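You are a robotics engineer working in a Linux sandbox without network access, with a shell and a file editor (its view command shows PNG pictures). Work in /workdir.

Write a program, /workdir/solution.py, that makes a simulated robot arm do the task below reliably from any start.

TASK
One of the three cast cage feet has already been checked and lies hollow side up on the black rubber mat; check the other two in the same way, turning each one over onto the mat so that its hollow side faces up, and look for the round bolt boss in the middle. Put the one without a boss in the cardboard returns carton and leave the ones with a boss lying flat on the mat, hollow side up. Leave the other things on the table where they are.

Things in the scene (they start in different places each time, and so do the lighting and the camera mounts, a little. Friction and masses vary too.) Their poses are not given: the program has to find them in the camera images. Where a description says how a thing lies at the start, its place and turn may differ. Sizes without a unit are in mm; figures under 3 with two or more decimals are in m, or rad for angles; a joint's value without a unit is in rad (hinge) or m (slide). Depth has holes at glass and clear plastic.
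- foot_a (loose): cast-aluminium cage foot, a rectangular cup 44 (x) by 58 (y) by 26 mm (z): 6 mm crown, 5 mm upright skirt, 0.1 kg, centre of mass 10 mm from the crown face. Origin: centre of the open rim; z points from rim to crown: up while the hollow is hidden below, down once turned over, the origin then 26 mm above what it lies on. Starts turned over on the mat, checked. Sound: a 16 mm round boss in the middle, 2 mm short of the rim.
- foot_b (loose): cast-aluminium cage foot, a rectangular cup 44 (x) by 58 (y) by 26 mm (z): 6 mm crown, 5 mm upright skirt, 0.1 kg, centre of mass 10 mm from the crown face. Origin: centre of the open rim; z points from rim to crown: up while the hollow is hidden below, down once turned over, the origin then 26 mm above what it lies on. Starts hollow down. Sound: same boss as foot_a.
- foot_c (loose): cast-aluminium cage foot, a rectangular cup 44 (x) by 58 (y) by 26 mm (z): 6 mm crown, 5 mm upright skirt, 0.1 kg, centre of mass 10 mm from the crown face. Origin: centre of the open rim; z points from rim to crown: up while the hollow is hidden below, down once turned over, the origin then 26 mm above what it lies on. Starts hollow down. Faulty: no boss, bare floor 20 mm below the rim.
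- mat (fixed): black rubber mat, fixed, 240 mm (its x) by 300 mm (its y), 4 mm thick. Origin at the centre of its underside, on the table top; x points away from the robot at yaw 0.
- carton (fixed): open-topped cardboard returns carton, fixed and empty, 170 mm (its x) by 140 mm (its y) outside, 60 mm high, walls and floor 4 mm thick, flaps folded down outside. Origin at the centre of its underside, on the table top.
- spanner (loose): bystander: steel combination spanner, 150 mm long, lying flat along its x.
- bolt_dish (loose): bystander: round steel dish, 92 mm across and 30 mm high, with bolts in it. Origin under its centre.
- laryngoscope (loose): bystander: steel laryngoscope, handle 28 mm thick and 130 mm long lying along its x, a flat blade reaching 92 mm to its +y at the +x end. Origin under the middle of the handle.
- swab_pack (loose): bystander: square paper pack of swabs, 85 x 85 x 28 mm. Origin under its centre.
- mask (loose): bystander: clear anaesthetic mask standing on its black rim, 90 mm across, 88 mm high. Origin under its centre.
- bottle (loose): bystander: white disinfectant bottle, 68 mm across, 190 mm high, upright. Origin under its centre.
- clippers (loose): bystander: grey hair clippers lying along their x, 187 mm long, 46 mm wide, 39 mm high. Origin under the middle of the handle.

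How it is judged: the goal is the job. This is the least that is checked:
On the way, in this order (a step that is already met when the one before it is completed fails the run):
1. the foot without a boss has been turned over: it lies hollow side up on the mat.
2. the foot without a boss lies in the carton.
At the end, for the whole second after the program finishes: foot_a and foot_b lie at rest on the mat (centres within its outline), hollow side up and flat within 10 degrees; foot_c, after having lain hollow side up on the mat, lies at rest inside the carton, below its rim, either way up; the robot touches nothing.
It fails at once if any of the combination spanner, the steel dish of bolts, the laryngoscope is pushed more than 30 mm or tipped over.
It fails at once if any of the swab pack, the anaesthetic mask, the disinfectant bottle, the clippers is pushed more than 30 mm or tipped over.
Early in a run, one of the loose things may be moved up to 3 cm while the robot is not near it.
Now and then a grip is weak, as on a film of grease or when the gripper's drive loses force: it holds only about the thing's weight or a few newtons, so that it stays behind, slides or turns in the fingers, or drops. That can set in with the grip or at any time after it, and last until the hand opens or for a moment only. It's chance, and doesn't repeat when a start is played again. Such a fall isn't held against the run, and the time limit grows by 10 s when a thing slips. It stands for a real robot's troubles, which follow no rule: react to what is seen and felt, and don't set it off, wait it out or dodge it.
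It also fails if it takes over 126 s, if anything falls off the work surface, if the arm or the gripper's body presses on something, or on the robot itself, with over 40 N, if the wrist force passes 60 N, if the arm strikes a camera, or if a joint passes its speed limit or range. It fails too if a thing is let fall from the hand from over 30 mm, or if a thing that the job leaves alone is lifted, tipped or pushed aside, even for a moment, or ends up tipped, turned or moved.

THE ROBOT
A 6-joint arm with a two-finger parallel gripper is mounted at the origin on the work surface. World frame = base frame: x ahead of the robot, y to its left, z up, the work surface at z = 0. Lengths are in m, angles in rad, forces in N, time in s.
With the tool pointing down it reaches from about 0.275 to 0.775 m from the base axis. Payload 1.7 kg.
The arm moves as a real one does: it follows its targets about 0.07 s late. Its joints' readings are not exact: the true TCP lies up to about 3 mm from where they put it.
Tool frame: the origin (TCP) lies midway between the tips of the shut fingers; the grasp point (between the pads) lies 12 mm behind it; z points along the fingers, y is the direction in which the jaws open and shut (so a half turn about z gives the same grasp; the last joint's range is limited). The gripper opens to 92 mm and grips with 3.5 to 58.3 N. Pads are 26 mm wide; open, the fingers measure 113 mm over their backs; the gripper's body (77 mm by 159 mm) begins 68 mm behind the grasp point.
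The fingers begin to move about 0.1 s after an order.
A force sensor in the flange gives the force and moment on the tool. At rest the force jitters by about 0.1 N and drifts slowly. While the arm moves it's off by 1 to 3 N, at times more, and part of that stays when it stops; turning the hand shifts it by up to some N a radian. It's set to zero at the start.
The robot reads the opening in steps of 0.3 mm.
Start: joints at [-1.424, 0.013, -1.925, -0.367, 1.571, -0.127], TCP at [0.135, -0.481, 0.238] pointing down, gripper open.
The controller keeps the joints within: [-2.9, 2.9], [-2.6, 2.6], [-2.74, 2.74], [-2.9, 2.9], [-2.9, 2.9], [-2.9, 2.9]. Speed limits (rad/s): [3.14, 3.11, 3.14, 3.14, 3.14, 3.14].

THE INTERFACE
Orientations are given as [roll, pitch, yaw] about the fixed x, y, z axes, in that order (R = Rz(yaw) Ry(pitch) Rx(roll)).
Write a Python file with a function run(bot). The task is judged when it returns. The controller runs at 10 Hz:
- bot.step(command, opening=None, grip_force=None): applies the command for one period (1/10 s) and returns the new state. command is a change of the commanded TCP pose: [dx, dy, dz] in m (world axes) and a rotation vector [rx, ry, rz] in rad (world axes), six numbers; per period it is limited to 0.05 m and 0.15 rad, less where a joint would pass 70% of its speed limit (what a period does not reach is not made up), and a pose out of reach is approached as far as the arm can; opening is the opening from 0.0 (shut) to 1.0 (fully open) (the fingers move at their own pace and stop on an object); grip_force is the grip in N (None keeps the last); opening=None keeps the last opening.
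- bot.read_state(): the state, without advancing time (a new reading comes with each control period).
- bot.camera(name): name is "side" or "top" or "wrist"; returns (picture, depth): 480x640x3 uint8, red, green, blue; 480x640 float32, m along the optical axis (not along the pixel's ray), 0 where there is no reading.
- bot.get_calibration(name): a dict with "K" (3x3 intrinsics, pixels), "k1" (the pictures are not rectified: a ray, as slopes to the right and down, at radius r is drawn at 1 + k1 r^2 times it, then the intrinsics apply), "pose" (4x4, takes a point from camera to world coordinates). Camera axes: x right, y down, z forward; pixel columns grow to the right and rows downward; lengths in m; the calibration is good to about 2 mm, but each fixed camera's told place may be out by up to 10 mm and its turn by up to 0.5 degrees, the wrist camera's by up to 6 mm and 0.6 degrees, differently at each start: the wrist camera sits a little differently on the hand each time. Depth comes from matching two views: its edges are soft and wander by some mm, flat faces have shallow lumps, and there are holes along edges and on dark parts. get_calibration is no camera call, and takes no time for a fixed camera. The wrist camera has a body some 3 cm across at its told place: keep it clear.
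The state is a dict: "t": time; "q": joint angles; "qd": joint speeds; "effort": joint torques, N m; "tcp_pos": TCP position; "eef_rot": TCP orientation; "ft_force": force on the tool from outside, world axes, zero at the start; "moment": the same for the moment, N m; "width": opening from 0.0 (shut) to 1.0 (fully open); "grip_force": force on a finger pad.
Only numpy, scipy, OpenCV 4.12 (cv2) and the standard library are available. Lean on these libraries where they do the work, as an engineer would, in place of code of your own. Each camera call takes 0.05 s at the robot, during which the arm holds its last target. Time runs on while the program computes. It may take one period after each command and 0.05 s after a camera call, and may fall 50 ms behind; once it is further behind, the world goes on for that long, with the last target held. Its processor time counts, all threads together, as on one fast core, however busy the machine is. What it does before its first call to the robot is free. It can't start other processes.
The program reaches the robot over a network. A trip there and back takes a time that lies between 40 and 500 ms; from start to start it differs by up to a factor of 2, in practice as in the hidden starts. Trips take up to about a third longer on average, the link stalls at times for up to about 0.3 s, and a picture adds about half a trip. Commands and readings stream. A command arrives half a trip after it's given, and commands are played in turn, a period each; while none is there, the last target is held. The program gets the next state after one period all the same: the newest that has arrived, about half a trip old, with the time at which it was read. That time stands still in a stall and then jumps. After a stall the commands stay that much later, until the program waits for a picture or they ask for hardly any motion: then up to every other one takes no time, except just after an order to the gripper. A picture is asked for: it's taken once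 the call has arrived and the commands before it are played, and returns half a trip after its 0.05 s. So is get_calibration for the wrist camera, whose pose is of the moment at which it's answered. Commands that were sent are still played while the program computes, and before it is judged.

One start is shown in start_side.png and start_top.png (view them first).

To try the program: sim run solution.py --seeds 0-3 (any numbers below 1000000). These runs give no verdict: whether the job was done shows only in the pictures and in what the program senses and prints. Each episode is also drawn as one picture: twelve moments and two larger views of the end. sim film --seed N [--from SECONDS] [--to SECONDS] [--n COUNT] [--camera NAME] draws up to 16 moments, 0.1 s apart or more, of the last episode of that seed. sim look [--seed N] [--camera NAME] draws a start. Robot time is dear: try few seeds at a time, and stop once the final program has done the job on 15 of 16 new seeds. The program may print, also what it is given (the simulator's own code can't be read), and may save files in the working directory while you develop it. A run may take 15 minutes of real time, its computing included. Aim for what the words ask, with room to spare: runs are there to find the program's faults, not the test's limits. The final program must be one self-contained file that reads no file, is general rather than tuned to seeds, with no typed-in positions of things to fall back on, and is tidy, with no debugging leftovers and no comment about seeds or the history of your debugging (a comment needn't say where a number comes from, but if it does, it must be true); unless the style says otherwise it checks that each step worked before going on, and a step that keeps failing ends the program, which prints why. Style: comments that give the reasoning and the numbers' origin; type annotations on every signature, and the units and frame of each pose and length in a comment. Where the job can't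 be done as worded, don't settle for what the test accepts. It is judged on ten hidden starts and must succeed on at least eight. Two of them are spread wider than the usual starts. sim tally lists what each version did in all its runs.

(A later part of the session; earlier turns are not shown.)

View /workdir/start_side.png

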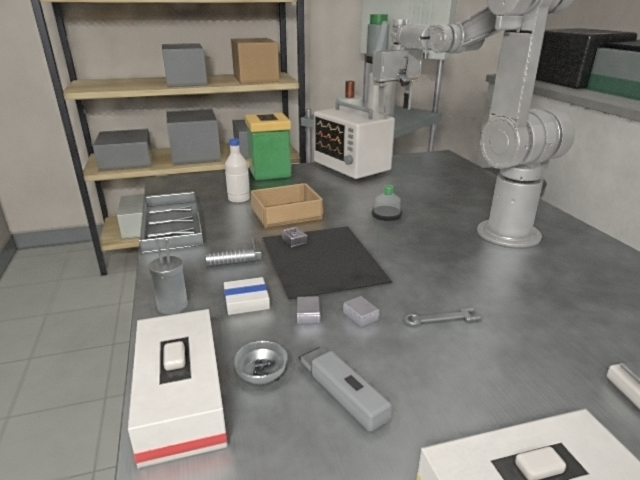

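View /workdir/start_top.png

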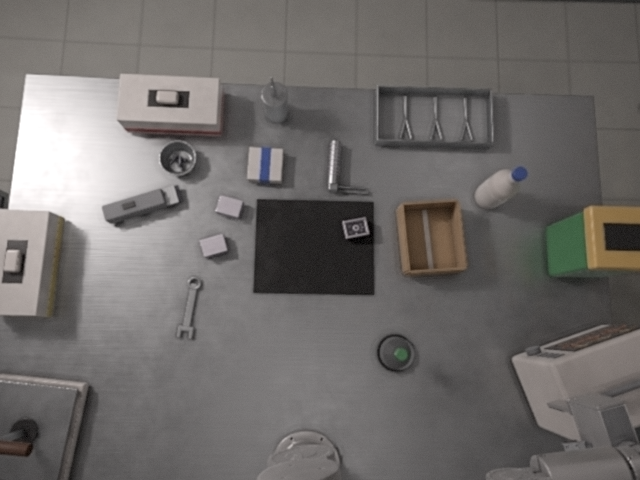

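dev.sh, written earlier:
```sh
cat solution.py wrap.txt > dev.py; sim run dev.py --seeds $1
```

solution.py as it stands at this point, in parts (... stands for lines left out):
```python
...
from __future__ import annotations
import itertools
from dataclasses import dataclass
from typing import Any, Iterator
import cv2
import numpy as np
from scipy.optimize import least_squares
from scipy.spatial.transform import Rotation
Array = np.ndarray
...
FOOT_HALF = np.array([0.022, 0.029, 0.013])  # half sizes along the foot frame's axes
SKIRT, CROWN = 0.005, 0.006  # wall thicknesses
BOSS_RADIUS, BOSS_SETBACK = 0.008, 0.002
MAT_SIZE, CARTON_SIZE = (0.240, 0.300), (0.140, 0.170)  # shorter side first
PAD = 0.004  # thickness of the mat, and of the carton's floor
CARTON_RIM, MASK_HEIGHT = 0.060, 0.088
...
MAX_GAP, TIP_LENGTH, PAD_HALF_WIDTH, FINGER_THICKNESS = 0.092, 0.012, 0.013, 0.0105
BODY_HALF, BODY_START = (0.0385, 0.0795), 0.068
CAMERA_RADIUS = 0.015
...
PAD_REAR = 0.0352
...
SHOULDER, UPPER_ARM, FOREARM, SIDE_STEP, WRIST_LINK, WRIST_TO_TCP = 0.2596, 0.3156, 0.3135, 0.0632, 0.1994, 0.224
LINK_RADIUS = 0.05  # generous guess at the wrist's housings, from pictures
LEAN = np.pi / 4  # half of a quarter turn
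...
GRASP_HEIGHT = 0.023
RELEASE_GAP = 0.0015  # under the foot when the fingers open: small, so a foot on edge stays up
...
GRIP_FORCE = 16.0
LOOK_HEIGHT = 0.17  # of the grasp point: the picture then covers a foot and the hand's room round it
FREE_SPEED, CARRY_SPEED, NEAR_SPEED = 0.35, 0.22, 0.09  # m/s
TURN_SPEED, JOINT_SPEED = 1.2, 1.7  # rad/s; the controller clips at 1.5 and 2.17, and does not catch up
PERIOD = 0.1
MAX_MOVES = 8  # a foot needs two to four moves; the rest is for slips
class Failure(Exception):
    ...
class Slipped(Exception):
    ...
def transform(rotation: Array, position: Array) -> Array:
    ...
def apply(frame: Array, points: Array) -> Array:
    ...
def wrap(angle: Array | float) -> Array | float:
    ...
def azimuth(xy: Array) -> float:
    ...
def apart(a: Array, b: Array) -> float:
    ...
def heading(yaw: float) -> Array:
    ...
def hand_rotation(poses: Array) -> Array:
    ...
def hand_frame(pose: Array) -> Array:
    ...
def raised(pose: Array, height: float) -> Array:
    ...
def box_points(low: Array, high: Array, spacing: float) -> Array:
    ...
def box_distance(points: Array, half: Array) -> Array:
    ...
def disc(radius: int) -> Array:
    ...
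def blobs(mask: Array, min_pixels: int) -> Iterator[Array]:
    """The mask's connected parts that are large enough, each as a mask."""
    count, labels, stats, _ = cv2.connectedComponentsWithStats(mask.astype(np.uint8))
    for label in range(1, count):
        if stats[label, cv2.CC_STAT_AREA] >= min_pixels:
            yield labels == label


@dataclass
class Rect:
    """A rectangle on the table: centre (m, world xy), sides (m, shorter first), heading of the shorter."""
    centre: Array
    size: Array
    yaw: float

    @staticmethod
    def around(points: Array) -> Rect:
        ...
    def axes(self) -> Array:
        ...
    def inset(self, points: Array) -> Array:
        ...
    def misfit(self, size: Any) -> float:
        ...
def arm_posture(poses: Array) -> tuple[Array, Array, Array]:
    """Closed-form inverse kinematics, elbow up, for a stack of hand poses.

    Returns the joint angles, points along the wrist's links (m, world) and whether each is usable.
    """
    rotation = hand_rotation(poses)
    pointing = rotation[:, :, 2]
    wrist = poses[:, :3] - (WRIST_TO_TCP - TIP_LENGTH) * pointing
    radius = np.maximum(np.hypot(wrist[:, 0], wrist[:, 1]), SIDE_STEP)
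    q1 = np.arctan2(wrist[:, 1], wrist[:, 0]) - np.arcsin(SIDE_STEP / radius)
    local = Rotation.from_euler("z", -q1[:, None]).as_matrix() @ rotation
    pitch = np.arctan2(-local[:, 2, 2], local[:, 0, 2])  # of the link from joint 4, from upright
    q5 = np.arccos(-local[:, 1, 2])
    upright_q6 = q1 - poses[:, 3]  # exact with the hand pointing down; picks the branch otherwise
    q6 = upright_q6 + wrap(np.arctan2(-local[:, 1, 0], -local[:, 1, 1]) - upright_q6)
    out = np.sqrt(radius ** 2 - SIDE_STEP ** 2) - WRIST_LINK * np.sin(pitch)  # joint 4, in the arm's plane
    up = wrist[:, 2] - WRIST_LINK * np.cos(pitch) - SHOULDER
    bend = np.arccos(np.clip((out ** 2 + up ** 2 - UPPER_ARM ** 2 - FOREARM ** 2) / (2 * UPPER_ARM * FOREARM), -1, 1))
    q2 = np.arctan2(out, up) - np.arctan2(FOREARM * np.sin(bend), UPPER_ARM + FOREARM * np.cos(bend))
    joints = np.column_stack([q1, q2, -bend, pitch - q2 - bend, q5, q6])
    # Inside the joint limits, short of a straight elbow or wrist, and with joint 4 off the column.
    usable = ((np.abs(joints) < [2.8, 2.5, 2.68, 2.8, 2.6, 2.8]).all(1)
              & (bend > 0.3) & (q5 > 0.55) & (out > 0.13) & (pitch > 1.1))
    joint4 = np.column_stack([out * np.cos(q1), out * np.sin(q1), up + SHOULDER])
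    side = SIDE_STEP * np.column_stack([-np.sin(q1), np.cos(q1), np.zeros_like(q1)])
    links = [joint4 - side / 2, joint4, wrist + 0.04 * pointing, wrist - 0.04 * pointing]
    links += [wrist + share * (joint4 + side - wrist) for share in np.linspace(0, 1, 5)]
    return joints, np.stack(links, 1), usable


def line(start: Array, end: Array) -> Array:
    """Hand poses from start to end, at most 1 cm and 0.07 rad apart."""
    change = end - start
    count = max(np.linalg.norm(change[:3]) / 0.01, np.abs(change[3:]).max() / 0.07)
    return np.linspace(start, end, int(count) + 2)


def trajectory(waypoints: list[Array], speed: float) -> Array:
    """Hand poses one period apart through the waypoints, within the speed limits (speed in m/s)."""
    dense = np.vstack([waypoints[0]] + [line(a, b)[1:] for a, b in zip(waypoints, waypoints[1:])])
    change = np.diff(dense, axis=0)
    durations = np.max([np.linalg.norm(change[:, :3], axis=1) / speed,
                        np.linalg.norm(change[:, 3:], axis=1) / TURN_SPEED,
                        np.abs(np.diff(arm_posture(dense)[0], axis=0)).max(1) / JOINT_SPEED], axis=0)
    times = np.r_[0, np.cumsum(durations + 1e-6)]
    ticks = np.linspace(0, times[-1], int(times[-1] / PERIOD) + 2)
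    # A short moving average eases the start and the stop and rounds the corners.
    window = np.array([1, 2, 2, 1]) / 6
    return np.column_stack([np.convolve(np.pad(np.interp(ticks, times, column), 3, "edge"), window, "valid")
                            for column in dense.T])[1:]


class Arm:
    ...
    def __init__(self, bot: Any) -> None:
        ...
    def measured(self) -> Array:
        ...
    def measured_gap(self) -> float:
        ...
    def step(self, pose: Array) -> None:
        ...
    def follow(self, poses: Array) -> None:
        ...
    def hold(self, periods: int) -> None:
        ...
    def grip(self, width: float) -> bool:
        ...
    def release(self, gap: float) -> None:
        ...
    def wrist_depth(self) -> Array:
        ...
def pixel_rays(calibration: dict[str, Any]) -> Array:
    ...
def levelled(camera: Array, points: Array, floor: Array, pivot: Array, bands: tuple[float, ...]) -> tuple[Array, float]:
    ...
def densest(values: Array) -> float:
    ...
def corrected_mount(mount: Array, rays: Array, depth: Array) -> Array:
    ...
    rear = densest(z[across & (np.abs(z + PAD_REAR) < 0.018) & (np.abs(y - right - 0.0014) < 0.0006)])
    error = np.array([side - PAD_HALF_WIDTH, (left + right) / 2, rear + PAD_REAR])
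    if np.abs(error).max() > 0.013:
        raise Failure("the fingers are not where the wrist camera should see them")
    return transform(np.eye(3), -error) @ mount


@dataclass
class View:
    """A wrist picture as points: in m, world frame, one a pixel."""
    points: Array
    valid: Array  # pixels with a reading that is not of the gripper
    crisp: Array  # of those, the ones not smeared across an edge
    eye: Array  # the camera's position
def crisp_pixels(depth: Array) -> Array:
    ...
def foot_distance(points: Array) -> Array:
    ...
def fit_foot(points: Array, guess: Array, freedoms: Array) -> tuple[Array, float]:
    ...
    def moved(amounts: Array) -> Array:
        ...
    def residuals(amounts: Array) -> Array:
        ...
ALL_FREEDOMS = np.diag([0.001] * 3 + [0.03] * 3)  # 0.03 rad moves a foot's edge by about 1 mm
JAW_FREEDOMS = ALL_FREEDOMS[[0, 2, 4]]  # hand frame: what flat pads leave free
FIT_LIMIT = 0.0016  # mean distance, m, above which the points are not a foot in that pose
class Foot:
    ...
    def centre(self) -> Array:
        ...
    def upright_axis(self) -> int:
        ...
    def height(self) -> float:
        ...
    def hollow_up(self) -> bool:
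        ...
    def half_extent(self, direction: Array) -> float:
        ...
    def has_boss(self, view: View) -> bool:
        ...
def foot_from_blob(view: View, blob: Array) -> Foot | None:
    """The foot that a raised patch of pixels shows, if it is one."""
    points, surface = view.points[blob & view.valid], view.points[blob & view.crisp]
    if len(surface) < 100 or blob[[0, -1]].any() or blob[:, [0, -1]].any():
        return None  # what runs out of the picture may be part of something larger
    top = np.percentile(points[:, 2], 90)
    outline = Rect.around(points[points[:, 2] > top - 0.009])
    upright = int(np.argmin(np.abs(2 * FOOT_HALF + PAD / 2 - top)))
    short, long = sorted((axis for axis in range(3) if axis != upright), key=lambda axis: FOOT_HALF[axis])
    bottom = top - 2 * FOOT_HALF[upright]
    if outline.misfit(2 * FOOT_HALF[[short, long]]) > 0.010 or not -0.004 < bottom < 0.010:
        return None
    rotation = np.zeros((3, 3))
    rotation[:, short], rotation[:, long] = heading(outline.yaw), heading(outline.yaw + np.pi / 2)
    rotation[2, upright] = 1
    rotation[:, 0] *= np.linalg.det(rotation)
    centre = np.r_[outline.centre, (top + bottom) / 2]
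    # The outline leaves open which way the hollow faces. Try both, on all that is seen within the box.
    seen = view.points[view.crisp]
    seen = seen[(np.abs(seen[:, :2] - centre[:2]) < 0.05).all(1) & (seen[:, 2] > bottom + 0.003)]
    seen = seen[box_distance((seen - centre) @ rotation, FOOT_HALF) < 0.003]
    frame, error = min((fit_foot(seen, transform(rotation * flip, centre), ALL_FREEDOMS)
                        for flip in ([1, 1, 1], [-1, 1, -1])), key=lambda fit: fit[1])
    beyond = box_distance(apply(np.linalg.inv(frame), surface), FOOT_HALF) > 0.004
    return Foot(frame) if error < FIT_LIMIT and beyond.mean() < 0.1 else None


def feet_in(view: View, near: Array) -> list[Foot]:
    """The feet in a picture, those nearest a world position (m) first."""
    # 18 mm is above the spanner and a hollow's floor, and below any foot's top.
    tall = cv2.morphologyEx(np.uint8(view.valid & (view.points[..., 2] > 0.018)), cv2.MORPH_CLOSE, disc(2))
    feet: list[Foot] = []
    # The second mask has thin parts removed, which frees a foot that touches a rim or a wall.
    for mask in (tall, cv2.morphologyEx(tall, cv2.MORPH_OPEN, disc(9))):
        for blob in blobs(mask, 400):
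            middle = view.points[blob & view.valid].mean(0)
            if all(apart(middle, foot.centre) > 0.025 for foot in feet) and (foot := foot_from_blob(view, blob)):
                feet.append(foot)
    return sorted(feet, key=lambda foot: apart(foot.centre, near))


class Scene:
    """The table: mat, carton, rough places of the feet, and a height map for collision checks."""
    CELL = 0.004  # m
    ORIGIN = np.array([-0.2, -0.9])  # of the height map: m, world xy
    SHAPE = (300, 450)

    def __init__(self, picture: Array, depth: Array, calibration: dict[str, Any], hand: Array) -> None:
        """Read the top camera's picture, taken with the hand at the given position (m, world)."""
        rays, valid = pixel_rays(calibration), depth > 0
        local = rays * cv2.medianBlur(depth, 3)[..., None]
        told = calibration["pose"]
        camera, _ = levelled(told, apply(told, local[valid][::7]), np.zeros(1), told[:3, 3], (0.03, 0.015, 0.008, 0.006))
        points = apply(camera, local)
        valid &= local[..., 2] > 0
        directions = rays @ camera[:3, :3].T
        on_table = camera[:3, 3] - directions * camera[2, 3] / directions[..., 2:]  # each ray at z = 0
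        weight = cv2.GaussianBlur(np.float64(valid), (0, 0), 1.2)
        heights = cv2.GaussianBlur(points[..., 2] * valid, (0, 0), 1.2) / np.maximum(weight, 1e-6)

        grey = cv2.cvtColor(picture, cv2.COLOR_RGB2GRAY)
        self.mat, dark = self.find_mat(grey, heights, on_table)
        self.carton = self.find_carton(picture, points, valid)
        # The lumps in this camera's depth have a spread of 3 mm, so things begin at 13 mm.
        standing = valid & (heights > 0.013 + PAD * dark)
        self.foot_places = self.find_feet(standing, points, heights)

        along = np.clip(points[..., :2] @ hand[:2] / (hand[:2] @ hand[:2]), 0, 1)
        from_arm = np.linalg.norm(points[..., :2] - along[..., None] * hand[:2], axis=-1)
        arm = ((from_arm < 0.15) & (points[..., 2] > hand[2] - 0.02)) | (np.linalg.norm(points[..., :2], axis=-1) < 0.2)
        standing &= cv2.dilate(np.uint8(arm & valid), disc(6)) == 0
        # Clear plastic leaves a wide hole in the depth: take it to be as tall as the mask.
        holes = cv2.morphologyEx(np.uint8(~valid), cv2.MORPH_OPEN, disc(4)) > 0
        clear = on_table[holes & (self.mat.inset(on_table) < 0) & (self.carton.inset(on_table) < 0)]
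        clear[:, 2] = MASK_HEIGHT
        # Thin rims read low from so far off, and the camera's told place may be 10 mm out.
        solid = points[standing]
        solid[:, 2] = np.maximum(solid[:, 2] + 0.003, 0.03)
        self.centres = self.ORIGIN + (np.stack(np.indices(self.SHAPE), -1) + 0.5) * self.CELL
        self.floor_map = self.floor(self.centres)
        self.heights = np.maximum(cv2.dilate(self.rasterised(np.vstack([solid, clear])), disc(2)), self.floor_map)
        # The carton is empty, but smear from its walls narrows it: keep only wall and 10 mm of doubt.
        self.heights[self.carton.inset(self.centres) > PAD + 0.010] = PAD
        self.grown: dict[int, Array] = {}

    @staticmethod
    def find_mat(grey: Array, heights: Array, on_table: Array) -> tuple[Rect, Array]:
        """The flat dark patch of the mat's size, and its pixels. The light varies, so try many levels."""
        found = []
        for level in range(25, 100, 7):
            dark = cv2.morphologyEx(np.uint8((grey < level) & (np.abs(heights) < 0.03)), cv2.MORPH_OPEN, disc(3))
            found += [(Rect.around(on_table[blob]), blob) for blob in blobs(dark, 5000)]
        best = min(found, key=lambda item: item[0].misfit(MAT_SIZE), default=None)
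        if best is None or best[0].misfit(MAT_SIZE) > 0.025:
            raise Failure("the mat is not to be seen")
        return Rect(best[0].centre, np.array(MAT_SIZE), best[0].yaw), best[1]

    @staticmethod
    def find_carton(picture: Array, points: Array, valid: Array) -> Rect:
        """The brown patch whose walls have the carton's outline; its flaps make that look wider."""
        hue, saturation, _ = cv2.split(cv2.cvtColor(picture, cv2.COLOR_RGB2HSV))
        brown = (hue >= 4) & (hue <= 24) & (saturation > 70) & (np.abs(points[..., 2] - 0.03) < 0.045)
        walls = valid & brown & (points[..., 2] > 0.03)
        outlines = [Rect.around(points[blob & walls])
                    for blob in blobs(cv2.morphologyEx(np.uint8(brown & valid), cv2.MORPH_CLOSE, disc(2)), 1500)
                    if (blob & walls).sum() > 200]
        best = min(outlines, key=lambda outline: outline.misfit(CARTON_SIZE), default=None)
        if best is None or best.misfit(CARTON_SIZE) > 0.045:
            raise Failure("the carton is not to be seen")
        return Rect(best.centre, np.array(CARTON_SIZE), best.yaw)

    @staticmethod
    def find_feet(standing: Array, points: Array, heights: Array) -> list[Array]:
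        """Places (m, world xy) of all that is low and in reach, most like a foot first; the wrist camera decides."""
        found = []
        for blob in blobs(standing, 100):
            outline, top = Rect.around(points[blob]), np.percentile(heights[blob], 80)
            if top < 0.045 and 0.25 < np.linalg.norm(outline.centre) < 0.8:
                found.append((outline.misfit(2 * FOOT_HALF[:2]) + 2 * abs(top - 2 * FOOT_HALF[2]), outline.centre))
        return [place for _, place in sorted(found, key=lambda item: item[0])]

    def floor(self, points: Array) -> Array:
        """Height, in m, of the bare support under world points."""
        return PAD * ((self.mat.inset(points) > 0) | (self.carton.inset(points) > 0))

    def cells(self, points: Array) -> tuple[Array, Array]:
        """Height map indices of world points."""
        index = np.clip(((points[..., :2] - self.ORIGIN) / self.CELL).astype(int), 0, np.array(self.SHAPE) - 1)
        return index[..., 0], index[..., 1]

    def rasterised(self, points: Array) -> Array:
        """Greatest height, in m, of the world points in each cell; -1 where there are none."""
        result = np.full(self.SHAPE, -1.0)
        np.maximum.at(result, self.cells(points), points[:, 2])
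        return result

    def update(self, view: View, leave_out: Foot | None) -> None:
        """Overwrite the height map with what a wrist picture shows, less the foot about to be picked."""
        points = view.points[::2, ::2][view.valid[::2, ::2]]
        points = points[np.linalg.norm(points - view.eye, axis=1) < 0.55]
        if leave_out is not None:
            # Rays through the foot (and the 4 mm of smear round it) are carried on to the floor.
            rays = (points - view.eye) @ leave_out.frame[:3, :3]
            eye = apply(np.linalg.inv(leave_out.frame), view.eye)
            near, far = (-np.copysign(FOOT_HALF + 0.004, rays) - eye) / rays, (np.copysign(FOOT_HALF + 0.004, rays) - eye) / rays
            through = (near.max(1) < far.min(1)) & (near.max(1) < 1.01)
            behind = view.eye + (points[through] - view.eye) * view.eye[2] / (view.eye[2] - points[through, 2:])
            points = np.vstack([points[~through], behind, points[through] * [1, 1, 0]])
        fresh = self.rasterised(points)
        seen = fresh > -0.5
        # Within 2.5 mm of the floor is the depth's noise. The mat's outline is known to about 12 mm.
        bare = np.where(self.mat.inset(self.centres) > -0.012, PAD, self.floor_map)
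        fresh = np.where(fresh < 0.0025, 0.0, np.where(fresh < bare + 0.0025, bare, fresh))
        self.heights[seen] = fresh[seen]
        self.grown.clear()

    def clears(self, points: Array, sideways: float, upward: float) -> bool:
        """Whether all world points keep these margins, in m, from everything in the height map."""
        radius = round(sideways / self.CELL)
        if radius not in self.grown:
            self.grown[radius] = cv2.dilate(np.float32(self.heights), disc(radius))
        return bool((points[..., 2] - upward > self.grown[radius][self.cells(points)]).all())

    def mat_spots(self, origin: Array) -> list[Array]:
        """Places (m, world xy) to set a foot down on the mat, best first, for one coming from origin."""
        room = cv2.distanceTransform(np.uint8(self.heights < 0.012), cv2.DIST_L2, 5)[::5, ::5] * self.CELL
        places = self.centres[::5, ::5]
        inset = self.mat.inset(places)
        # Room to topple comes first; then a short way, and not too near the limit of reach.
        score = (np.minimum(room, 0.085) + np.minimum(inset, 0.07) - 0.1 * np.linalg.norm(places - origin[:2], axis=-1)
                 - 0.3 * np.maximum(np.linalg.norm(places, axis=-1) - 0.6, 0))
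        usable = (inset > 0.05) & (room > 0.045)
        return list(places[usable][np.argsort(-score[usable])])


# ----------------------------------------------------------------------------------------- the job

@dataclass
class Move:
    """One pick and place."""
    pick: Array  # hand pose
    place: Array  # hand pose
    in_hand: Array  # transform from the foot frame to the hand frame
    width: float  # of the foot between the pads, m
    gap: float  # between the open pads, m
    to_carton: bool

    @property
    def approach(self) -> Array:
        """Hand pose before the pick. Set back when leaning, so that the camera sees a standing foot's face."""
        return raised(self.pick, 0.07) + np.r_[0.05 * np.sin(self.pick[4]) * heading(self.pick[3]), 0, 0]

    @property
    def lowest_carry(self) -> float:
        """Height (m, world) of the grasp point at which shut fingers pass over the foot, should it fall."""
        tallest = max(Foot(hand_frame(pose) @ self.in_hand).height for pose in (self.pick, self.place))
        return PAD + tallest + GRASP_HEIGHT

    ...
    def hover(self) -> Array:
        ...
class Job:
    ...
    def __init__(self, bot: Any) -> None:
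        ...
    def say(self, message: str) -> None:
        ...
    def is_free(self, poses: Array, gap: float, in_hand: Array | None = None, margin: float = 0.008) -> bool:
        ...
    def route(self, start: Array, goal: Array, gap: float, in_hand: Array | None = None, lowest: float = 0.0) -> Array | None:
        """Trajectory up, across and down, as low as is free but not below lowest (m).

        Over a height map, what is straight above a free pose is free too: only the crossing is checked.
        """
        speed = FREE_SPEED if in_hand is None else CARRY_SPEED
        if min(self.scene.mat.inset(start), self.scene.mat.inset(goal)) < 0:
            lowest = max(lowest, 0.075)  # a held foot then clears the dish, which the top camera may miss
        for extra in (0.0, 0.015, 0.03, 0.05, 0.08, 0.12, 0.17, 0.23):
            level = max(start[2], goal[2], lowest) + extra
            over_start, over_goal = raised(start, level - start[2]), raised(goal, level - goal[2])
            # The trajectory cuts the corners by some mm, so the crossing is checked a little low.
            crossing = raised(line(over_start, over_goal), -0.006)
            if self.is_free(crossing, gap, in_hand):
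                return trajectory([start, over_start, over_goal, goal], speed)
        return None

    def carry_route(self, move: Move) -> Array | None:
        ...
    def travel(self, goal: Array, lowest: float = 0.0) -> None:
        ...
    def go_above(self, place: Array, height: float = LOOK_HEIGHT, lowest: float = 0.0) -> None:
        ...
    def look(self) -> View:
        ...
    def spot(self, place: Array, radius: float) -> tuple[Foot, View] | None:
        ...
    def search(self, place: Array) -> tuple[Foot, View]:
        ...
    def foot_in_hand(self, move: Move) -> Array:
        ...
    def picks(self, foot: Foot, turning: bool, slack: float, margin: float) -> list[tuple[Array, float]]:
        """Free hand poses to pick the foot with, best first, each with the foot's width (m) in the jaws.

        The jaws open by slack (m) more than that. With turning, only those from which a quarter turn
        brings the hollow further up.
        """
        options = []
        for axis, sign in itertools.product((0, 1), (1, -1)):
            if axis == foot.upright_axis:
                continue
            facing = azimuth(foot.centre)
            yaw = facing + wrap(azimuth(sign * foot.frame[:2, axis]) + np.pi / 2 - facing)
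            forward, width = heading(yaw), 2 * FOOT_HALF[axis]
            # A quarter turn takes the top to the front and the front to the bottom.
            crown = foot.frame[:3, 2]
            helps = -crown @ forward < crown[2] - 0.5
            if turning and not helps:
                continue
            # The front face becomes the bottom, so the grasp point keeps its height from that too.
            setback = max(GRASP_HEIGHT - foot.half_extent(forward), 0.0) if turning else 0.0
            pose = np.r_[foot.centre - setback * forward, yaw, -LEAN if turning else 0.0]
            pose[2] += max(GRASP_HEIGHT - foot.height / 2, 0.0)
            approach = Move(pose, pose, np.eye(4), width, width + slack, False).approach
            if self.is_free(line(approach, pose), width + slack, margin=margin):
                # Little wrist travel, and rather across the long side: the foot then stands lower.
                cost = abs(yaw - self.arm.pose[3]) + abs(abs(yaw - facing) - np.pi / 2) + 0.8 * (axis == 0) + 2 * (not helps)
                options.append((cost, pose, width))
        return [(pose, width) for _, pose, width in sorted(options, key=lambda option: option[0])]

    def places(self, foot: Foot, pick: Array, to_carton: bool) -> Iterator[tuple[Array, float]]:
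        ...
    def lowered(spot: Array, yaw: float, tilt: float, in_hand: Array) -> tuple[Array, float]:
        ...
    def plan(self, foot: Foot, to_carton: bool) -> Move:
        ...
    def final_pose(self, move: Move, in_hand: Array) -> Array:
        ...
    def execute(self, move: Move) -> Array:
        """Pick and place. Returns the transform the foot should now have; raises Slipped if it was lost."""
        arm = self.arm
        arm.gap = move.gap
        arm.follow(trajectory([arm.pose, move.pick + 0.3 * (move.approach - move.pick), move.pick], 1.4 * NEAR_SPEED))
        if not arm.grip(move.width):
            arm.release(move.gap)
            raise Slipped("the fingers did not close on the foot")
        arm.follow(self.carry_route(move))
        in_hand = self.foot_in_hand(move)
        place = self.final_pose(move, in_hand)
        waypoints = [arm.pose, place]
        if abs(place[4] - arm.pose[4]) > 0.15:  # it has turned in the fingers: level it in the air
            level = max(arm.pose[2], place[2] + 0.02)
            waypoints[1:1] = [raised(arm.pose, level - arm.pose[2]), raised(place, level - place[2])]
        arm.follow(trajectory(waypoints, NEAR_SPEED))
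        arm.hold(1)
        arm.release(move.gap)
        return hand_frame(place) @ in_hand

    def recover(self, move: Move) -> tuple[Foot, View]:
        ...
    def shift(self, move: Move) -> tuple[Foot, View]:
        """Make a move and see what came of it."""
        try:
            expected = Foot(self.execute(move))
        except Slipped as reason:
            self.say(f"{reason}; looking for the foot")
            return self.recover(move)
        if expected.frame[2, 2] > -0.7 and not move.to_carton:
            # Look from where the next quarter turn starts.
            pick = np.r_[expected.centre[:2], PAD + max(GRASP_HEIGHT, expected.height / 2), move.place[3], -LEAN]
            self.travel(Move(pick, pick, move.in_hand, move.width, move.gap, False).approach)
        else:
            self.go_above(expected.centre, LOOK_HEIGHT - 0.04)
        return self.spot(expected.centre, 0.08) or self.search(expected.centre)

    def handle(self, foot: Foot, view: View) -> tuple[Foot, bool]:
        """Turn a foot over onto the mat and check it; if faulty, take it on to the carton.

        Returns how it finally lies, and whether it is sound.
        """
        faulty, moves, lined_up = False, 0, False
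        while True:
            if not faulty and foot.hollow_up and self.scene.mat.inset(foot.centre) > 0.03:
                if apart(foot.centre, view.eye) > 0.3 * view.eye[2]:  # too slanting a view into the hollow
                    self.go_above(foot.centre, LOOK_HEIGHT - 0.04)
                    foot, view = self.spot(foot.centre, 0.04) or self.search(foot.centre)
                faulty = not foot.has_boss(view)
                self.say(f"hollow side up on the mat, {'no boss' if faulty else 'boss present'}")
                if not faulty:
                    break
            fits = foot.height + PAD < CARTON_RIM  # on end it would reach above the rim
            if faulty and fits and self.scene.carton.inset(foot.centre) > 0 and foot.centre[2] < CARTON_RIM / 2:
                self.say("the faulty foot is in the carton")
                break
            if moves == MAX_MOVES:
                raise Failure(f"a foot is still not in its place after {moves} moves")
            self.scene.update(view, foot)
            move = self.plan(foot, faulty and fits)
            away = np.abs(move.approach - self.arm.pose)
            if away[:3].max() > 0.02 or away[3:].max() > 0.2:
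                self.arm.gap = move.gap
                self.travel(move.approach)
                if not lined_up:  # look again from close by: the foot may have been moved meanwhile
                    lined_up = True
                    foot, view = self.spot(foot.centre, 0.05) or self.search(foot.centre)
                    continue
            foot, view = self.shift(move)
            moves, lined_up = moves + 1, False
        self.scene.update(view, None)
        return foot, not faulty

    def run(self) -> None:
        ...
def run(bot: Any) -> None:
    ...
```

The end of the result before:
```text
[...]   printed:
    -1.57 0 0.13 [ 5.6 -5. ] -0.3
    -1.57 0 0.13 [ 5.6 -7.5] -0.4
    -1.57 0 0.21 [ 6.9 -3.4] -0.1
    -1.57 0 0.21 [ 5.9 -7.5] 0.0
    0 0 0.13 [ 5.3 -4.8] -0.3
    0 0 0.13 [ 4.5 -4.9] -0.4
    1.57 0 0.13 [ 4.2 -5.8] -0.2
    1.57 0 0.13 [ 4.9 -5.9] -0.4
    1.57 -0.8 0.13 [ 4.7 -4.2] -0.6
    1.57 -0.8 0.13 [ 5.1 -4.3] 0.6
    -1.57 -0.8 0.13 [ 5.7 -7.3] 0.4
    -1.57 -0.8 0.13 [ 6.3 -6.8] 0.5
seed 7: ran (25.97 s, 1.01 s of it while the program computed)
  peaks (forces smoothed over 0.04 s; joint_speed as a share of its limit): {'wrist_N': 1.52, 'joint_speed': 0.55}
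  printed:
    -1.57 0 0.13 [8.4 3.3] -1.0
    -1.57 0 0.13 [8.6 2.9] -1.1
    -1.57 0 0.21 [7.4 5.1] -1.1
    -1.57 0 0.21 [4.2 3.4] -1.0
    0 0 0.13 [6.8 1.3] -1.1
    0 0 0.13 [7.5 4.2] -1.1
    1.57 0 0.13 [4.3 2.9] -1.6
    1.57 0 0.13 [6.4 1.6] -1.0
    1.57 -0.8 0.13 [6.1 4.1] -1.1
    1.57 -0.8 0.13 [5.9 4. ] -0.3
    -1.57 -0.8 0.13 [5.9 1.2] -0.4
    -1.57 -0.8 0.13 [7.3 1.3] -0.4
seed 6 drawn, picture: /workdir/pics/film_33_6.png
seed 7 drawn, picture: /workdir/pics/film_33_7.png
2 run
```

```bash
cd /workdir; cat > ed.py <<'E'
s=open('solution.py').read()
def rep(a,b):
    global s
    assert s.count(a)==1,(s.count(a),a)
    s=s.replace(a,b)
def between(a,b,new):
    global s
    i=s.index(a);j=s.index(b,i);s=s[:i]+new+s[j:]
def save(): open('solution.py','w').write(s)
E
python3 - <<'E'
from ed import *
between('''            over_start, over_goal =''','''        return None

    def carry''','''            first, last = raised(start, level - start[2]), raised(goal, level - goal[2])
            # Detours: stand the hand upright on the way, and also swing wide of the base.
            upright_first, upright_last = first * [1, 1, 1, 1, 0], last * [1, 1, 1, 1, 0]
            wide = (upright_first + upright_last) / 2
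            wide[:2] *= (np.hypot(*first[:2]) + np.hypot(*last[:2])) / 2 / np.hypot(*wide[:2])
            for detour in ([], [upright_first, upright_last], [upright_first, wide, upright_last]):
                crossing = [first, *detour, last]
                # The trajectory cuts the corners by some mm, so the crossing is checked a little low.
                if self.is_free(raised(polyline(crossing), -0.006), gap, in_hand):
                    return trajectory([start, *crossing, goal], speed)
''')
between("def line(","def trajectory",'''def polyline(waypoints: list[Array]) -> Array:
    """Hand poses along straight lines through the waypoints, at most 1 cm and 0.07 rad apart."""
    pieces = [waypoints[0]]
    for start, end in itertools.pairwise(waypoints):
        count = max(np.linalg.norm(end[:3] - start[:3]) / 0.01, np.abs(end[3:] - start[3:]).max() / 0.07)
        pieces.append(np.linspace(start, end, int(count) + 2)[1:])
    return np.vstack(pieces)


''')
rep("np.vstack([waypoints[0]] + [line(a, b)[1:] for a, b in zip(waypoints, waypoints[1:])])","polyline(waypoints)")
rep('''            approach = Move(pose, pose, np.eye(4), width, width + slack, False).approach
            if self.is_free(line(approach, pose), width + slack, margin=margin):
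''','''            if (self.is_free(polyline([approach(pose), pose]), width + slack, margin=margin)
                    and self.route(self.arm.pose, approach(pose), MAX_GAP) is not None):
''')
between('''    @property
    def approach''','''    @property
    def lowest_carry''','')
rep('''@dataclass
class Move''','''def approach(pick: Array) -> Array:
    """Hand pose before a pick. Set back when leaning, so that the camera sees a standing foot's face."""
    return raised(pick, 0.07) + np.r_[0.05 * np.sin(pick[4]) * heading(pick[3]), 0, 0]


@dataclass
class Move''')
rep("Move(pick, pick, move.in_hand, move.width, move.gap, False).approach","approach(pick)")
import ed
ed.s=ed.s.replace("move.approach","approach(move.pick)")
rep("[2.8, 2.5, 2.68,","[2.8, 2.5, 2.7,")
rep("out > 0.13","out > 0.11")
save()
E
sh dev.sh 1; sh dev.sh 3-6
```

```text
seed 1: ran (58.25 s, 1.48 s of it while the program computed)
  peaks (forces smoothed over 0.04 s; joint_speed as a share of its limit): {'wrist_N': 2.24, 'joint_speed': 0.5}
  printed:
        5.5 spot d=[ -6.9555 -21.4572] c=[0.48   0.21   0.0129] crown=[-0. -0.  1.] h=0.026 herr=0.5
        5.5 plan pick=[ 0.48    0.21    0.0229  1.9151 -0.7854] place=[0.5803 0.1118 0.0345 1.7443 0.7854] w=0.044 gap=0.068
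        8.5 spot d=[-1.0034  1.5756] c=[0.479  0.2116 0.0128] crown=[-0.  0.  1.] h=0.026 herr=1.7
        8.5 plan pick=[ 0.479   0.2116  0.0228  1.9074 -0.7854] place=[0.5803 0.1118 0.0346 1.7443 0.7854] w=0.044 gap=0.068
       12.9 foot_in_hand d=[0.5511 0.     1.9047] ang=-0.0 F=16.0
       16.9 spot d=[-0.7853  1.9131] c=[0.5812 0.1039 0.0327] crown=[-0.18  0.98  0.  ] h=0.058 herr=-0.3
       16.9 plan pick=[ 0.583   0.0941  0.0327  1.7514 -0.7854] place=[0.582  0.102  0.0285 1.7443 0.7854] w=0.044 gap=0.068
       21.6 foot_in_hand d=[0.6986 0.     0.4806] ang=-0.5 F=16.0
       24.6 spot d=[1.1441 0.5088] c=[0.5831 0.1025 0.017 ] crown=[ 0.01 -0.   -1.  ] h=0.026 herr=0.1
     24.6 s: hollow side up on the mat, no boss
       24.6 plan pick=[0.5831 0.1025 0.027  1.7717 0.    ] place=[ 0.5856 -0.3116  0.0289  1.5358  0.    ] w=0.044 gap=0.068
       26.0 spot d=[-0.2024  0.489 ] c=[0.5829 0.103  0.017 ] crown=[ 0. -0. -1.] h=0.026 herr=1.0
       26.0 plan pick=[0.5829 0.103  0.027  1.7502 0.    ] place=[ 0.5856 -0.3116  0.0286  1.5358  0.    ] w=0.044 gap=0.068
       31.2 foot_in_hand d=[ 0.8296  0.     -0.1886] ang=-0.3 F=16.0
       33.8 spot d=[-0.7941 -0.1968] c=[ 0.5848 -0.3118  0.017 ] crown=[-0.02 -0.   -1.  ] h=0.026 herr=0.3
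     33.8 s: the faulty foot is in the carton
       36.3 spot d=[ 6.3957 -4.4248] c=[0.4559 0.0918 0.0128] crown=[-0.01 -0.    1.  ] h=0.026 herr=0.2
       36.3 plan pick=[ 0.4559  0.0918  0.0228  1.3314 -0.7854] place=[0.5803 0.1118 0.0345 1.7443 0.7854] w=0.044 gap=0.068
       38.9 spot d=[-0.5318  1.3393] c=[0.4553 0.0932 0.0128] crown=[0.01 0.   1.  ] h=0.026 herr=0.3
       38.9 plan pick=[ 0.4553  0.0932  0.0228  1.3003 -0.7854] place=[0.5803 0.1118 0.0346 1.7443 0.7854] w=0.044 gap=0.068
       43.4 foot_in_hand d=[0.6865 0.     1.9149] ang=0.2 F=16.0
       47.3 spot d=[-1.1718  1.8546] c=[0.5808 0.1039 0.0327] crown=[-0.19  0.98  0.  ] h=0.058 herr=-0.2
       47.3 plan pick=[ 0.5827  0.094   0.0327  1.7631 -0.7854] place=[0.582  0.102  0.0285 1.7443 0.7854] w=0.044 gap=0.068
       51.9 foot_in_hand d=[ 0.3497  0.     -0.2667] ang=-0.8 F=15.9
       54.9 spot d=[-2.8328  1.455 ] c=[0.5792 0.1035 0.0169] crown=[-0.  0. -1.] h=0.026 herr=0.1
     54.9 s: hollow side up on the mat, boss present
       56.6 spot d=[ 1.2449 -5.8059] c=[ 0.6055 -0.0699  0.017 ] crown=[-0.01 -0.02 -1.  ] h=0.026 herr=-0.3
     56.6 s: done
    d/r2894076.pkl
seed 1 drawn, picture: /workdir/pics/film_34_1.png
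1 run
seed 3: ran (62.78 s, 1.7 s of it while the program computed)
  peaks (forces smoothed over 0.04 s; joint_speed as a share of its limit): {'wrist_N': 2.56, 'joint_speed': 0.43}
  printed:
        5.6 spot d=[-2.4374 -1.0528] c=[0.6111 0.1344 0.0129] crown=[0.01 0.01 1.  ] h=0.026 herr=0.2
        5.6 plan pick=[ 0.6111  0.1344  0.0229 -1.2292 -0.7854] place=[ 0.58   -0.1278  0.0346 -1.7708  0.7854] w=0.044 gap=0.068
        8.6 spot d=[ 1.187  -2.1615] c=[0.6122 0.1322 0.0128] crown=[ 0.01 -0.01  1.  ] h=0.026 herr=1.5
        8.6 plan pick=[ 0.6122  0.1322  0.0228 -1.2738 -0.7854] place=[ 0.58   -0.1278  0.0346 -1.7708  0.7854] w=0.044 gap=0.068
       13.2 foot_in_hand d=[ 0.2986  0.     -0.0062] ang=-0.1 F=16.0
       17.2 spot d=[-0.4408 -3.0851] c=[ 0.5816 -0.1211  0.0329] crown=[-0.17 -0.98 -0.  ] h=0.058 herr=0.9
       17.2 plan pick=[ 0.5833 -0.1113  0.0329 -1.7463 -0.7854] place=[ 0.582  -0.118   0.0285 -1.7708  0.7854] w=0.044 gap=0.068
       22.0 foot_in_hand d=[-0.7789  0.      0.0581] ang=-0.7 F=15.9
       25.1 spot d=[-2.2704 -0.9613] c=[ 0.5797 -0.119   0.017 ] crown=[-0.02  0.01 -1.  ] h=0.026 herr=-0.4
     25.1 s: hollow side up on the mat, boss present
       28.1 spot d=[-20.6657   1.8765] c=[0.5087 0.4231 0.013 ] crown=[ 0. -0.  1.] h=0.026 herr=-0.0
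       28.1 plan pick=[ 0.5087  0.4231  0.023   1.4779 -0.7854] place=[ 0.5259 -0.2088  0.0345  1.1752  0.7854] w=0.044 gap=0.068
       32.5 spot d=[ 1.9153 -2.0657] c=[0.5107 0.421  0.0129] crown=[-0.01  0.01  1.  ] h=0.026 herr=1.4
       32.5 plan pick=[ 0.5107  0.421   0.0229  1.4546 -0.7854] place=[ 0.5259 -0.2088  0.0346  1.1752  0.7854] w=0.044 gap=0.068
       38.7 foot_in_hand d=[0.9791 0.     0.7773] ang=0.2 F=16.0
       42.7 spot d=[1.0341 2.5382] c=[ 0.523  -0.2155  0.033 ] crown=[0.36 0.93 0.  ] h=0.058 herr=-0.4
       42.7 plan pick=[ 0.5194 -0.2247  0.033   1.1992 -0.7854] place=[ 0.522  -0.218   0.0285  1.1752  0.7854] w=0.044 gap=0.068
       47.5 foot_in_hand d=[-0.0872  0.     -0.4167] ang=-0.3 F=16.0
       50.6 spot d=[-0.5611  1.6442] c=[ 0.5214 -0.2164  0.017 ] crown=[ 0.   -0.01 -1.  ] h=0.026 herr=0.1
     50.6 s: hollow side up on the mat, no boss
       50.6 plan pick=[ 0.5214 -0.2164  0.027   1.2442  0.    ] place=[ 0.517  -0.4524  0.0288  1.4847  0.    ] w=0.044 gap=0.068
       52.1 spot d=[ 2.1116 -0.8603] c=[ 0.5236 -0.2172  0.017 ] crown=[ 0. -0. -1.] h=0.026 herr=-0.2
       52.1 plan pick=[ 0.5236 -0.2172  0.027   1.2034  0.    ] place=[ 0.517  -0.4524  0.0286  1.4847  0.    ] w=0.044 gap=0.068
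       56.5 foot_in_hand d=[0.6767 0.     0.6628] ang=0.0 F=15.9
       59.1 spot d=[-2.5748  0.457 ] c=[ 0.5144 -0.4519  0.0169] crown=[-0. -0. -1.] h=0.026 herr=-0.6
     59.1 s: the faulty foot is in the carton
       61.1 spot d=[-1.2328 -0.8386] c=[ 0.6011 -0.2946  0.017 ] crown=[ 0.02  0.   -1.  ] h=0.026 herr=-1.4
     61.1 s: done
    d/r3169079.pkl
seed 4: ran (63.08 s, 1.5 s of it while the program computed)
  peaks (forces smoothed over 0.04 s; joint_speed as a share of its limit): {'wrist_N': 6.72, 'joint_speed': 0.54}
  printed:
        5.6 spot d=[-0.2803  4.2044] c=[0.4758 0.2148 0.013 ] crown=[0. 0. 1.] h=0.026 herr=0.0
        5.6 plan pick=[ 0.4758  0.2148  0.023  -2.1082 -0.7854] place=[ 0.4833  0.0521  0.0346 -1.4429  0.7854] w=0.044 gap=0.068
        9.4 spot d=[ 4.3592 -3.2972] c=[0.4802 0.2115 0.0128] crown=[-0.01 -0.    1.  ] h=0.026 herr=0.1
        9.4 plan pick=[ 0.4802  0.2115  0.0228 -2.0742 -0.7854] place=[ 0.4833  0.0521  0.0346 -1.4429  0.7854] w=0.044 gap=0.068
       14.1 foot_in_hand d=[-1.6663  0.      0.4555] ang=-0.4 F=16.0
       18.0 spot d=[ 0.5904 -3.2646] c=[0.4826 0.0587 0.0328] crown=[ 0.16 -0.99 -0.  ] h=0.058 herr=-0.4
       18.0 plan pick=[ 0.481   0.0685  0.0328 -1.4136 -0.7854] place=[ 0.482   0.062   0.0285 -1.4429  0.7854] w=0.044 gap=0.068
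       22.8 foot_in_hand d=[-0.6068  0.      0.0804] ang=-0.3 F=15.9
       25.9 spot d=[-1.5989 -1.2175] c=[0.4804 0.0608 0.0171] crown=[-0.    0.01 -1.  ] h=0.026 herr=-0.4
     25.9 s: hollow side up on the mat, boss present
       28.6 spot d=[-13.2664  21.1569] c=[0.4898 0.4595 0.013 ] crown=[-0. -0.  1.] h=0.026 herr=-0.5
       28.6 plan pick=[ 0.4898  0.4595  0.023   1.6982 -0.7854] place=[ 0.4024 -0.008   0.0345  1.5261  0.7854] w=0.044 gap=0.068
       32.9 spot d=[ 5.5255 -0.9654] c=[0.4954 0.4586 0.0129] crown=[-0.    0.01  1.  ] h=0.026 herr=0.8
       32.9 plan pick=[ 0.4954  0.4586  0.0229  1.7013 -0.7854] place=[ 0.4024 -0.008   0.0346  1.5261  0.7854] w=0.044 gap=0.068
       38.4 foot_in_hand d=[1.8547 0.     0.0508] ang=0.2 F=16.0
       42.5 spot d=[-2.8381  2.504 ] c=[ 0.3992 -0.0155  0.0328] crown=[-0.01  1.    0.01] h=0.058 herr=-0.9
       42.5 plan pick=[ 0.3993 -0.0253  0.0328  1.5849 -0.7854] place=[ 0.402  -0.018   0.0285  1.5261  0.7854] w=0.044 gap=0.068
       47.3 foot_in_hand d=[-0.7685  0.     -0.8413] ang=-1.5 F=16.0
       50.5 spot d=[1.2097 0.8969] c=[ 0.4032 -0.0171  0.0171] crown=[ 0.01 -0.   -1.  ] h=0.026 herr=-0.8
     50.5 s: hollow side up on the mat, no boss
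       50.5 plan pick=[ 0.4032 -0.0171  0.0271  1.5698  0.    ] place=[ 0.4741 -0.2949  0.0287  1.4743  0.    ] w=0.044 gap=0.068
       52.0 spot d=[-3.2942  0.1539] c=[ 0.3999 -0.0169  0.017 ] crown=[-0.  0. -1.] h=0.026 herr=-1.0
       52.0 plan pick=[ 0.3999 -0.0169  0.027   1.5551  0.    ] place=[ 0.4741 -0.2949  0.0286  1.4743  0.    ] w=0.044 gap=0.068
       56.9 foot_in_hand d=[0.0575 0.     1.1184] ang=-0.2 F=16.0
       59.4 spot d=[ 0.4749 -0.2734] c=[ 0.4745 -0.2952  0.017 ] crown=[ 0. -0. -1.] h=0.026 herr=-0.5
     59.4 s: the faulty foot is in the carton
       61.4 spot d=[ 6.2549 -0.3904] c=[ 0.4804 -0.1155  0.0171] crown=[-0.01 -0.01 -1.  ] h=0.026 herr=-0.6
     61.4 s: done
    d/r2912840.pkl
seed 5: ran (56.84 s, 1.59 s of it while the program computed)
  peaks (forces smoothed over 0.04 s; joint_speed as a share of its limit): {'wrist_N': 2.67, 'joint_speed': 0.44}
  printed:
        5.3 spot d=[ 19.3095 -13.9087] c=[0.5732 0.2007 0.013 ] crown=[ 0.01 -0.01  1.  ] h=0.026 herr=-1.2
        5.3 plan pick=[ 0.5725  0.2013  0.023  -0.6989 -0.7854] place=[ 0.582  -0.008   0.0285 -1.5674  0.7854] w=0.058 gap=0.082
        8.0 spot d=[ 2.0088 -1.7094] c=[0.5752 0.199  0.013 ] crown=[0. 0. 1.] h=0.026 herr=0.1
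        8.0 plan pick=[ 0.5744  0.1996  0.023  -0.6188 -0.7854] place=[ 0.582  -0.008   0.0285 -1.5674  0.7854] w=0.058 gap=0.082
       12.6 foot_in_hand d=[-0.5362  0.      1.1963] ang=-0.2 F=16.0
       16.4 spot d=[-0.9527 -2.6533] c=[ 0.581  -0.0007  0.0259] crown=[ 0.01 -1.    0.01] h=0.044 herr=-1.0
       16.4 plan pick=[ 0.581   0.0091  0.0269 -1.5622 -0.7854] place=[ 0.582   0.001   0.0285 -1.5674  0.7854] w=0.058 gap=0.082
       20.7 foot_in_hand d=[0.9085 0.     0.6009] ang=-0.5 F=16.0
       23.6 spot d=[ 0.4264 -0.9699] c=[0.5824 0.001  0.017 ] crown=[-0.    0.01 -1.  ] h=0.026 herr=-1.7
     23.6 s: hollow side up on the mat, no boss
       23.6 plan pick=[ 0.5824  0.001   0.027  -1.5602  0.    ] place=[ 0.4309 -0.3332  0.0287 -1.6731  0.    ] w=0.058 gap=0.082
       24.9 spot d=[-1.3153 -0.8326] c=[0.5811 0.0002 0.017 ] crown=[-0.  0. -1.] h=0.026 herr=-0.1
       24.9 plan pick=[ 0.5811  0.0002  0.027  -1.5891  0.    ] place=[ 0.4309 -0.3332  0.0286 -1.6731  0.    ] w=0.058 gap=0.082
       29.6 foot_in_hand d=[0.1971 0.     0.1432] ang=-0.0 F=16.0
       31.9 spot d=[-2.7081  2.0082] c=[ 0.4282 -0.3312  0.0172] crown=[-0.    0.01 -1.  ] h=0.026 herr=-1.4
     31.9 s: the faulty foot is in the carton
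       35.0 spot d=[-5.2677 -3.0693] c=[0.4109 0.3187 0.013 ] crown=[ 0. -0.  1.] h=0.026 herr=-1.3
       35.0 plan pick=[ 0.4109  0.3187  0.023  -1.1662 -0.7854] place=[ 0.542  -0.008   0.0345 -1.5671  0.7854] w=0.044 gap=0.068
       37.5 spot d=[1.0646 1.3744] c=[0.412  0.3201 0.013 ] crown=[0.01 0.   1.  ] h=0.026 herr=0.0
       37.5 plan pick=[ 0.412   0.3201  0.023  -1.2165 -0.7854] place=[ 0.542  -0.008   0.0345 -1.5671  0.7854] w=0.044 gap=0.068
       42.1 foot_in_hand d=[ 0.2553  0.     -0.4429] ang=-0.3 F=16.0
       46.0 spot d=[-1.2793 -3.5177] c=[ 0.5407 -0.0015  0.0331] crown=[ 0.01 -1.    0.  ] h=0.058 herr=-0.9
       46.0 plan pick=[ 0.5406  0.0085  0.0331 -1.5601 -0.7854] place=[ 0.542   0.002   0.0285 -1.5671  0.7854] w=0.044 gap=0.068
       50.5 foot_in_hand d=[ 0.3617  0.     -0.1926] ang=-0.6 F=16.0
       53.4 spot d=[ 0.8724 -1.4488] c=[0.5429 0.0006 0.0171] crown=[ 0.01 -0.   -1.  ] h=0.026 herr=-1.4
     53.4 s: hollow side up on the mat, boss present
       55.2 spot d=[-0.5553  2.5365] c=[ 0.5208 -0.1532  0.0172] crown=[-0.01  0.   -1.  ] h=0.026 herr=-1.3
     55.2 s: done
    d/r3014378.pkl
seed 6: ran (56.72 s, 1.5 s of it while the program computed)
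  peaks (forces smoothed over 0.04 s; joint_speed as a share of its limit): {'wrist_N': 2.51, 'joint_speed': 0.44}
  printed:
        5.4 spot d=[-6.4359 -7.4702] c=[0.5224 0.247  0.0129] crown=[-0.  0.  1.] h=0.026 herr=-0.0
        5.4 plan pick=[ 0.5224  0.247   0.0229 -0.822  -0.7854] place=[ 0.6037  0.0921  0.0345 -1.403   0.7854] w=0.044 gap=0.068
        8.1 spot d=[ 2.9228 -3.8106] c=[0.5254 0.2432 0.0128] crown=[ 0.01 -0.    1.  ] h=0.026 herr=0.8
        8.1 plan pick=[ 0.5254  0.2432  0.0228 -0.8075 -0.7854] place=[ 0.5837  0.0922  0.0346 -1.3973  0.7854] w=0.044 gap=0.068
       12.5 foot_in_hand d=[0.2096 0.     0.8027] ang=-0.1 F=16.0
       16.3 spot d=[ 0.0376 -2.985 ] c=[0.582  0.099  0.0327] crown=[ 0.2  -0.98 -0.  ] h=0.058 herr=-0.0
       16.3 plan pick=[ 0.5801  0.1087  0.0327 -1.3722 -0.7854] place=[ 0.582   0.102   0.0285 -1.3973  0.7854] w=0.044 gap=0.068
       20.8 foot_in_hand d=[ 0.2773  0.     -0.0411] ang=-0.7 F=16.0
       23.7 spot d=[ 0.3973 -0.6483] c=[0.5824 0.1014 0.017 ] crown=[ 0.  0. -1.] h=0.026 herr=-0.6
     23.7 s: hollow side up on the mat, no boss
       23.7 plan pick=[ 0.5824  0.1014  0.027  -1.3755  0.    ] place=[ 0.5496 -0.3048  0.0286 -1.5814  0.    ] w=0.044 gap=0.068
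       25.1 spot d=[-0.2744 -1.3694] c=[0.5821 0.1    0.017 ] crown=[ 0. -0. -1.] h=0.026 herr=1.1
       25.1 plan pick=[ 0.5821  0.1     0.027  -1.3861  0.    ] place=[ 0.5496 -0.3048  0.0286 -1.5814  0.    ] w=0.044 gap=0.068
       30.2 foot_in_hand d=[0.3957 0.     0.192 ] ang=-0.5 F=16.0
       32.5 spot d=[-0.8696  1.0395] c=[ 0.5488 -0.3038  0.0171] crown=[ 0. -0. -1.] h=0.026 herr=-0.1
     32.5 s: the faulty foot is in the carton
       35.4 spot d=[ 8.0815 -9.5442] c=[0.4293 0.2582 0.0129] crown=[-0.   -0.01  1.  ] h=0.026 herr=-0.9
       35.4 plan pick=[ 0.4293  0.2582  0.0229 -1.2322 -0.7854] place=[ 0.5236  0.0721  0.0346 -1.415   0.7854] w=0.044 gap=0.068
       37.7 spot d=[2.377  1.6661] c=[0.4317 0.2599 0.0129] crown=[ 0.   -0.01  1.  ] h=0.026 herr=0.8
       37.7 plan pick=[ 0.4317  0.2599  0.0229 -1.2182 -0.7854] place=[ 0.5236  0.0721  0.0346 -1.415   0.7854] w=0.044 gap=0.068
       42.1 foot_in_hand d=[1.2157 0.     3.2214] ang=2.4 F=16.0
       46.0 spot d=[ 0.7177 -2.2156] c=[0.5227 0.0798 0.0327] crown=[ 0.15 -0.99 -0.01] h=0.058 herr=-0.5
       46.0 plan pick=[ 0.5213  0.0893  0.0327 -1.4204 -0.7854] place=[ 0.522   0.082   0.0285 -1.415   0.7854] w=0.044 gap=0.068
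       50.5 foot_in_hand d=[0.8475 0.     0.157 ] ang=0.0 F=16.0
       53.4 spot d=[-0.579  -1.0091] c=[0.5214 0.081  0.017 ] crown=[ 0.  0. -1.] h=0.026 herr=-0.2
     53.4 s: hollow side up on the mat, boss present
       55.1 spot d=[ 7.0553 -5.7261] c=[ 0.5944 -0.0718  0.0172] crown=[ 0.01  0.   -1.  ] h=0.026 herr=-0.1
     55.1 s: done
    d/r3268357.pkl
seed 3 drawn, picture: /workdir/pics/film_38_3.png
seed 4 drawn, picture: /workdir/pics/film_38_4.png
seed 5 drawn, picture: /workdir/pics/film_38_5.png
seed 6 drawn, picture: /workdir/pics/film_38_6.png
4 run
```

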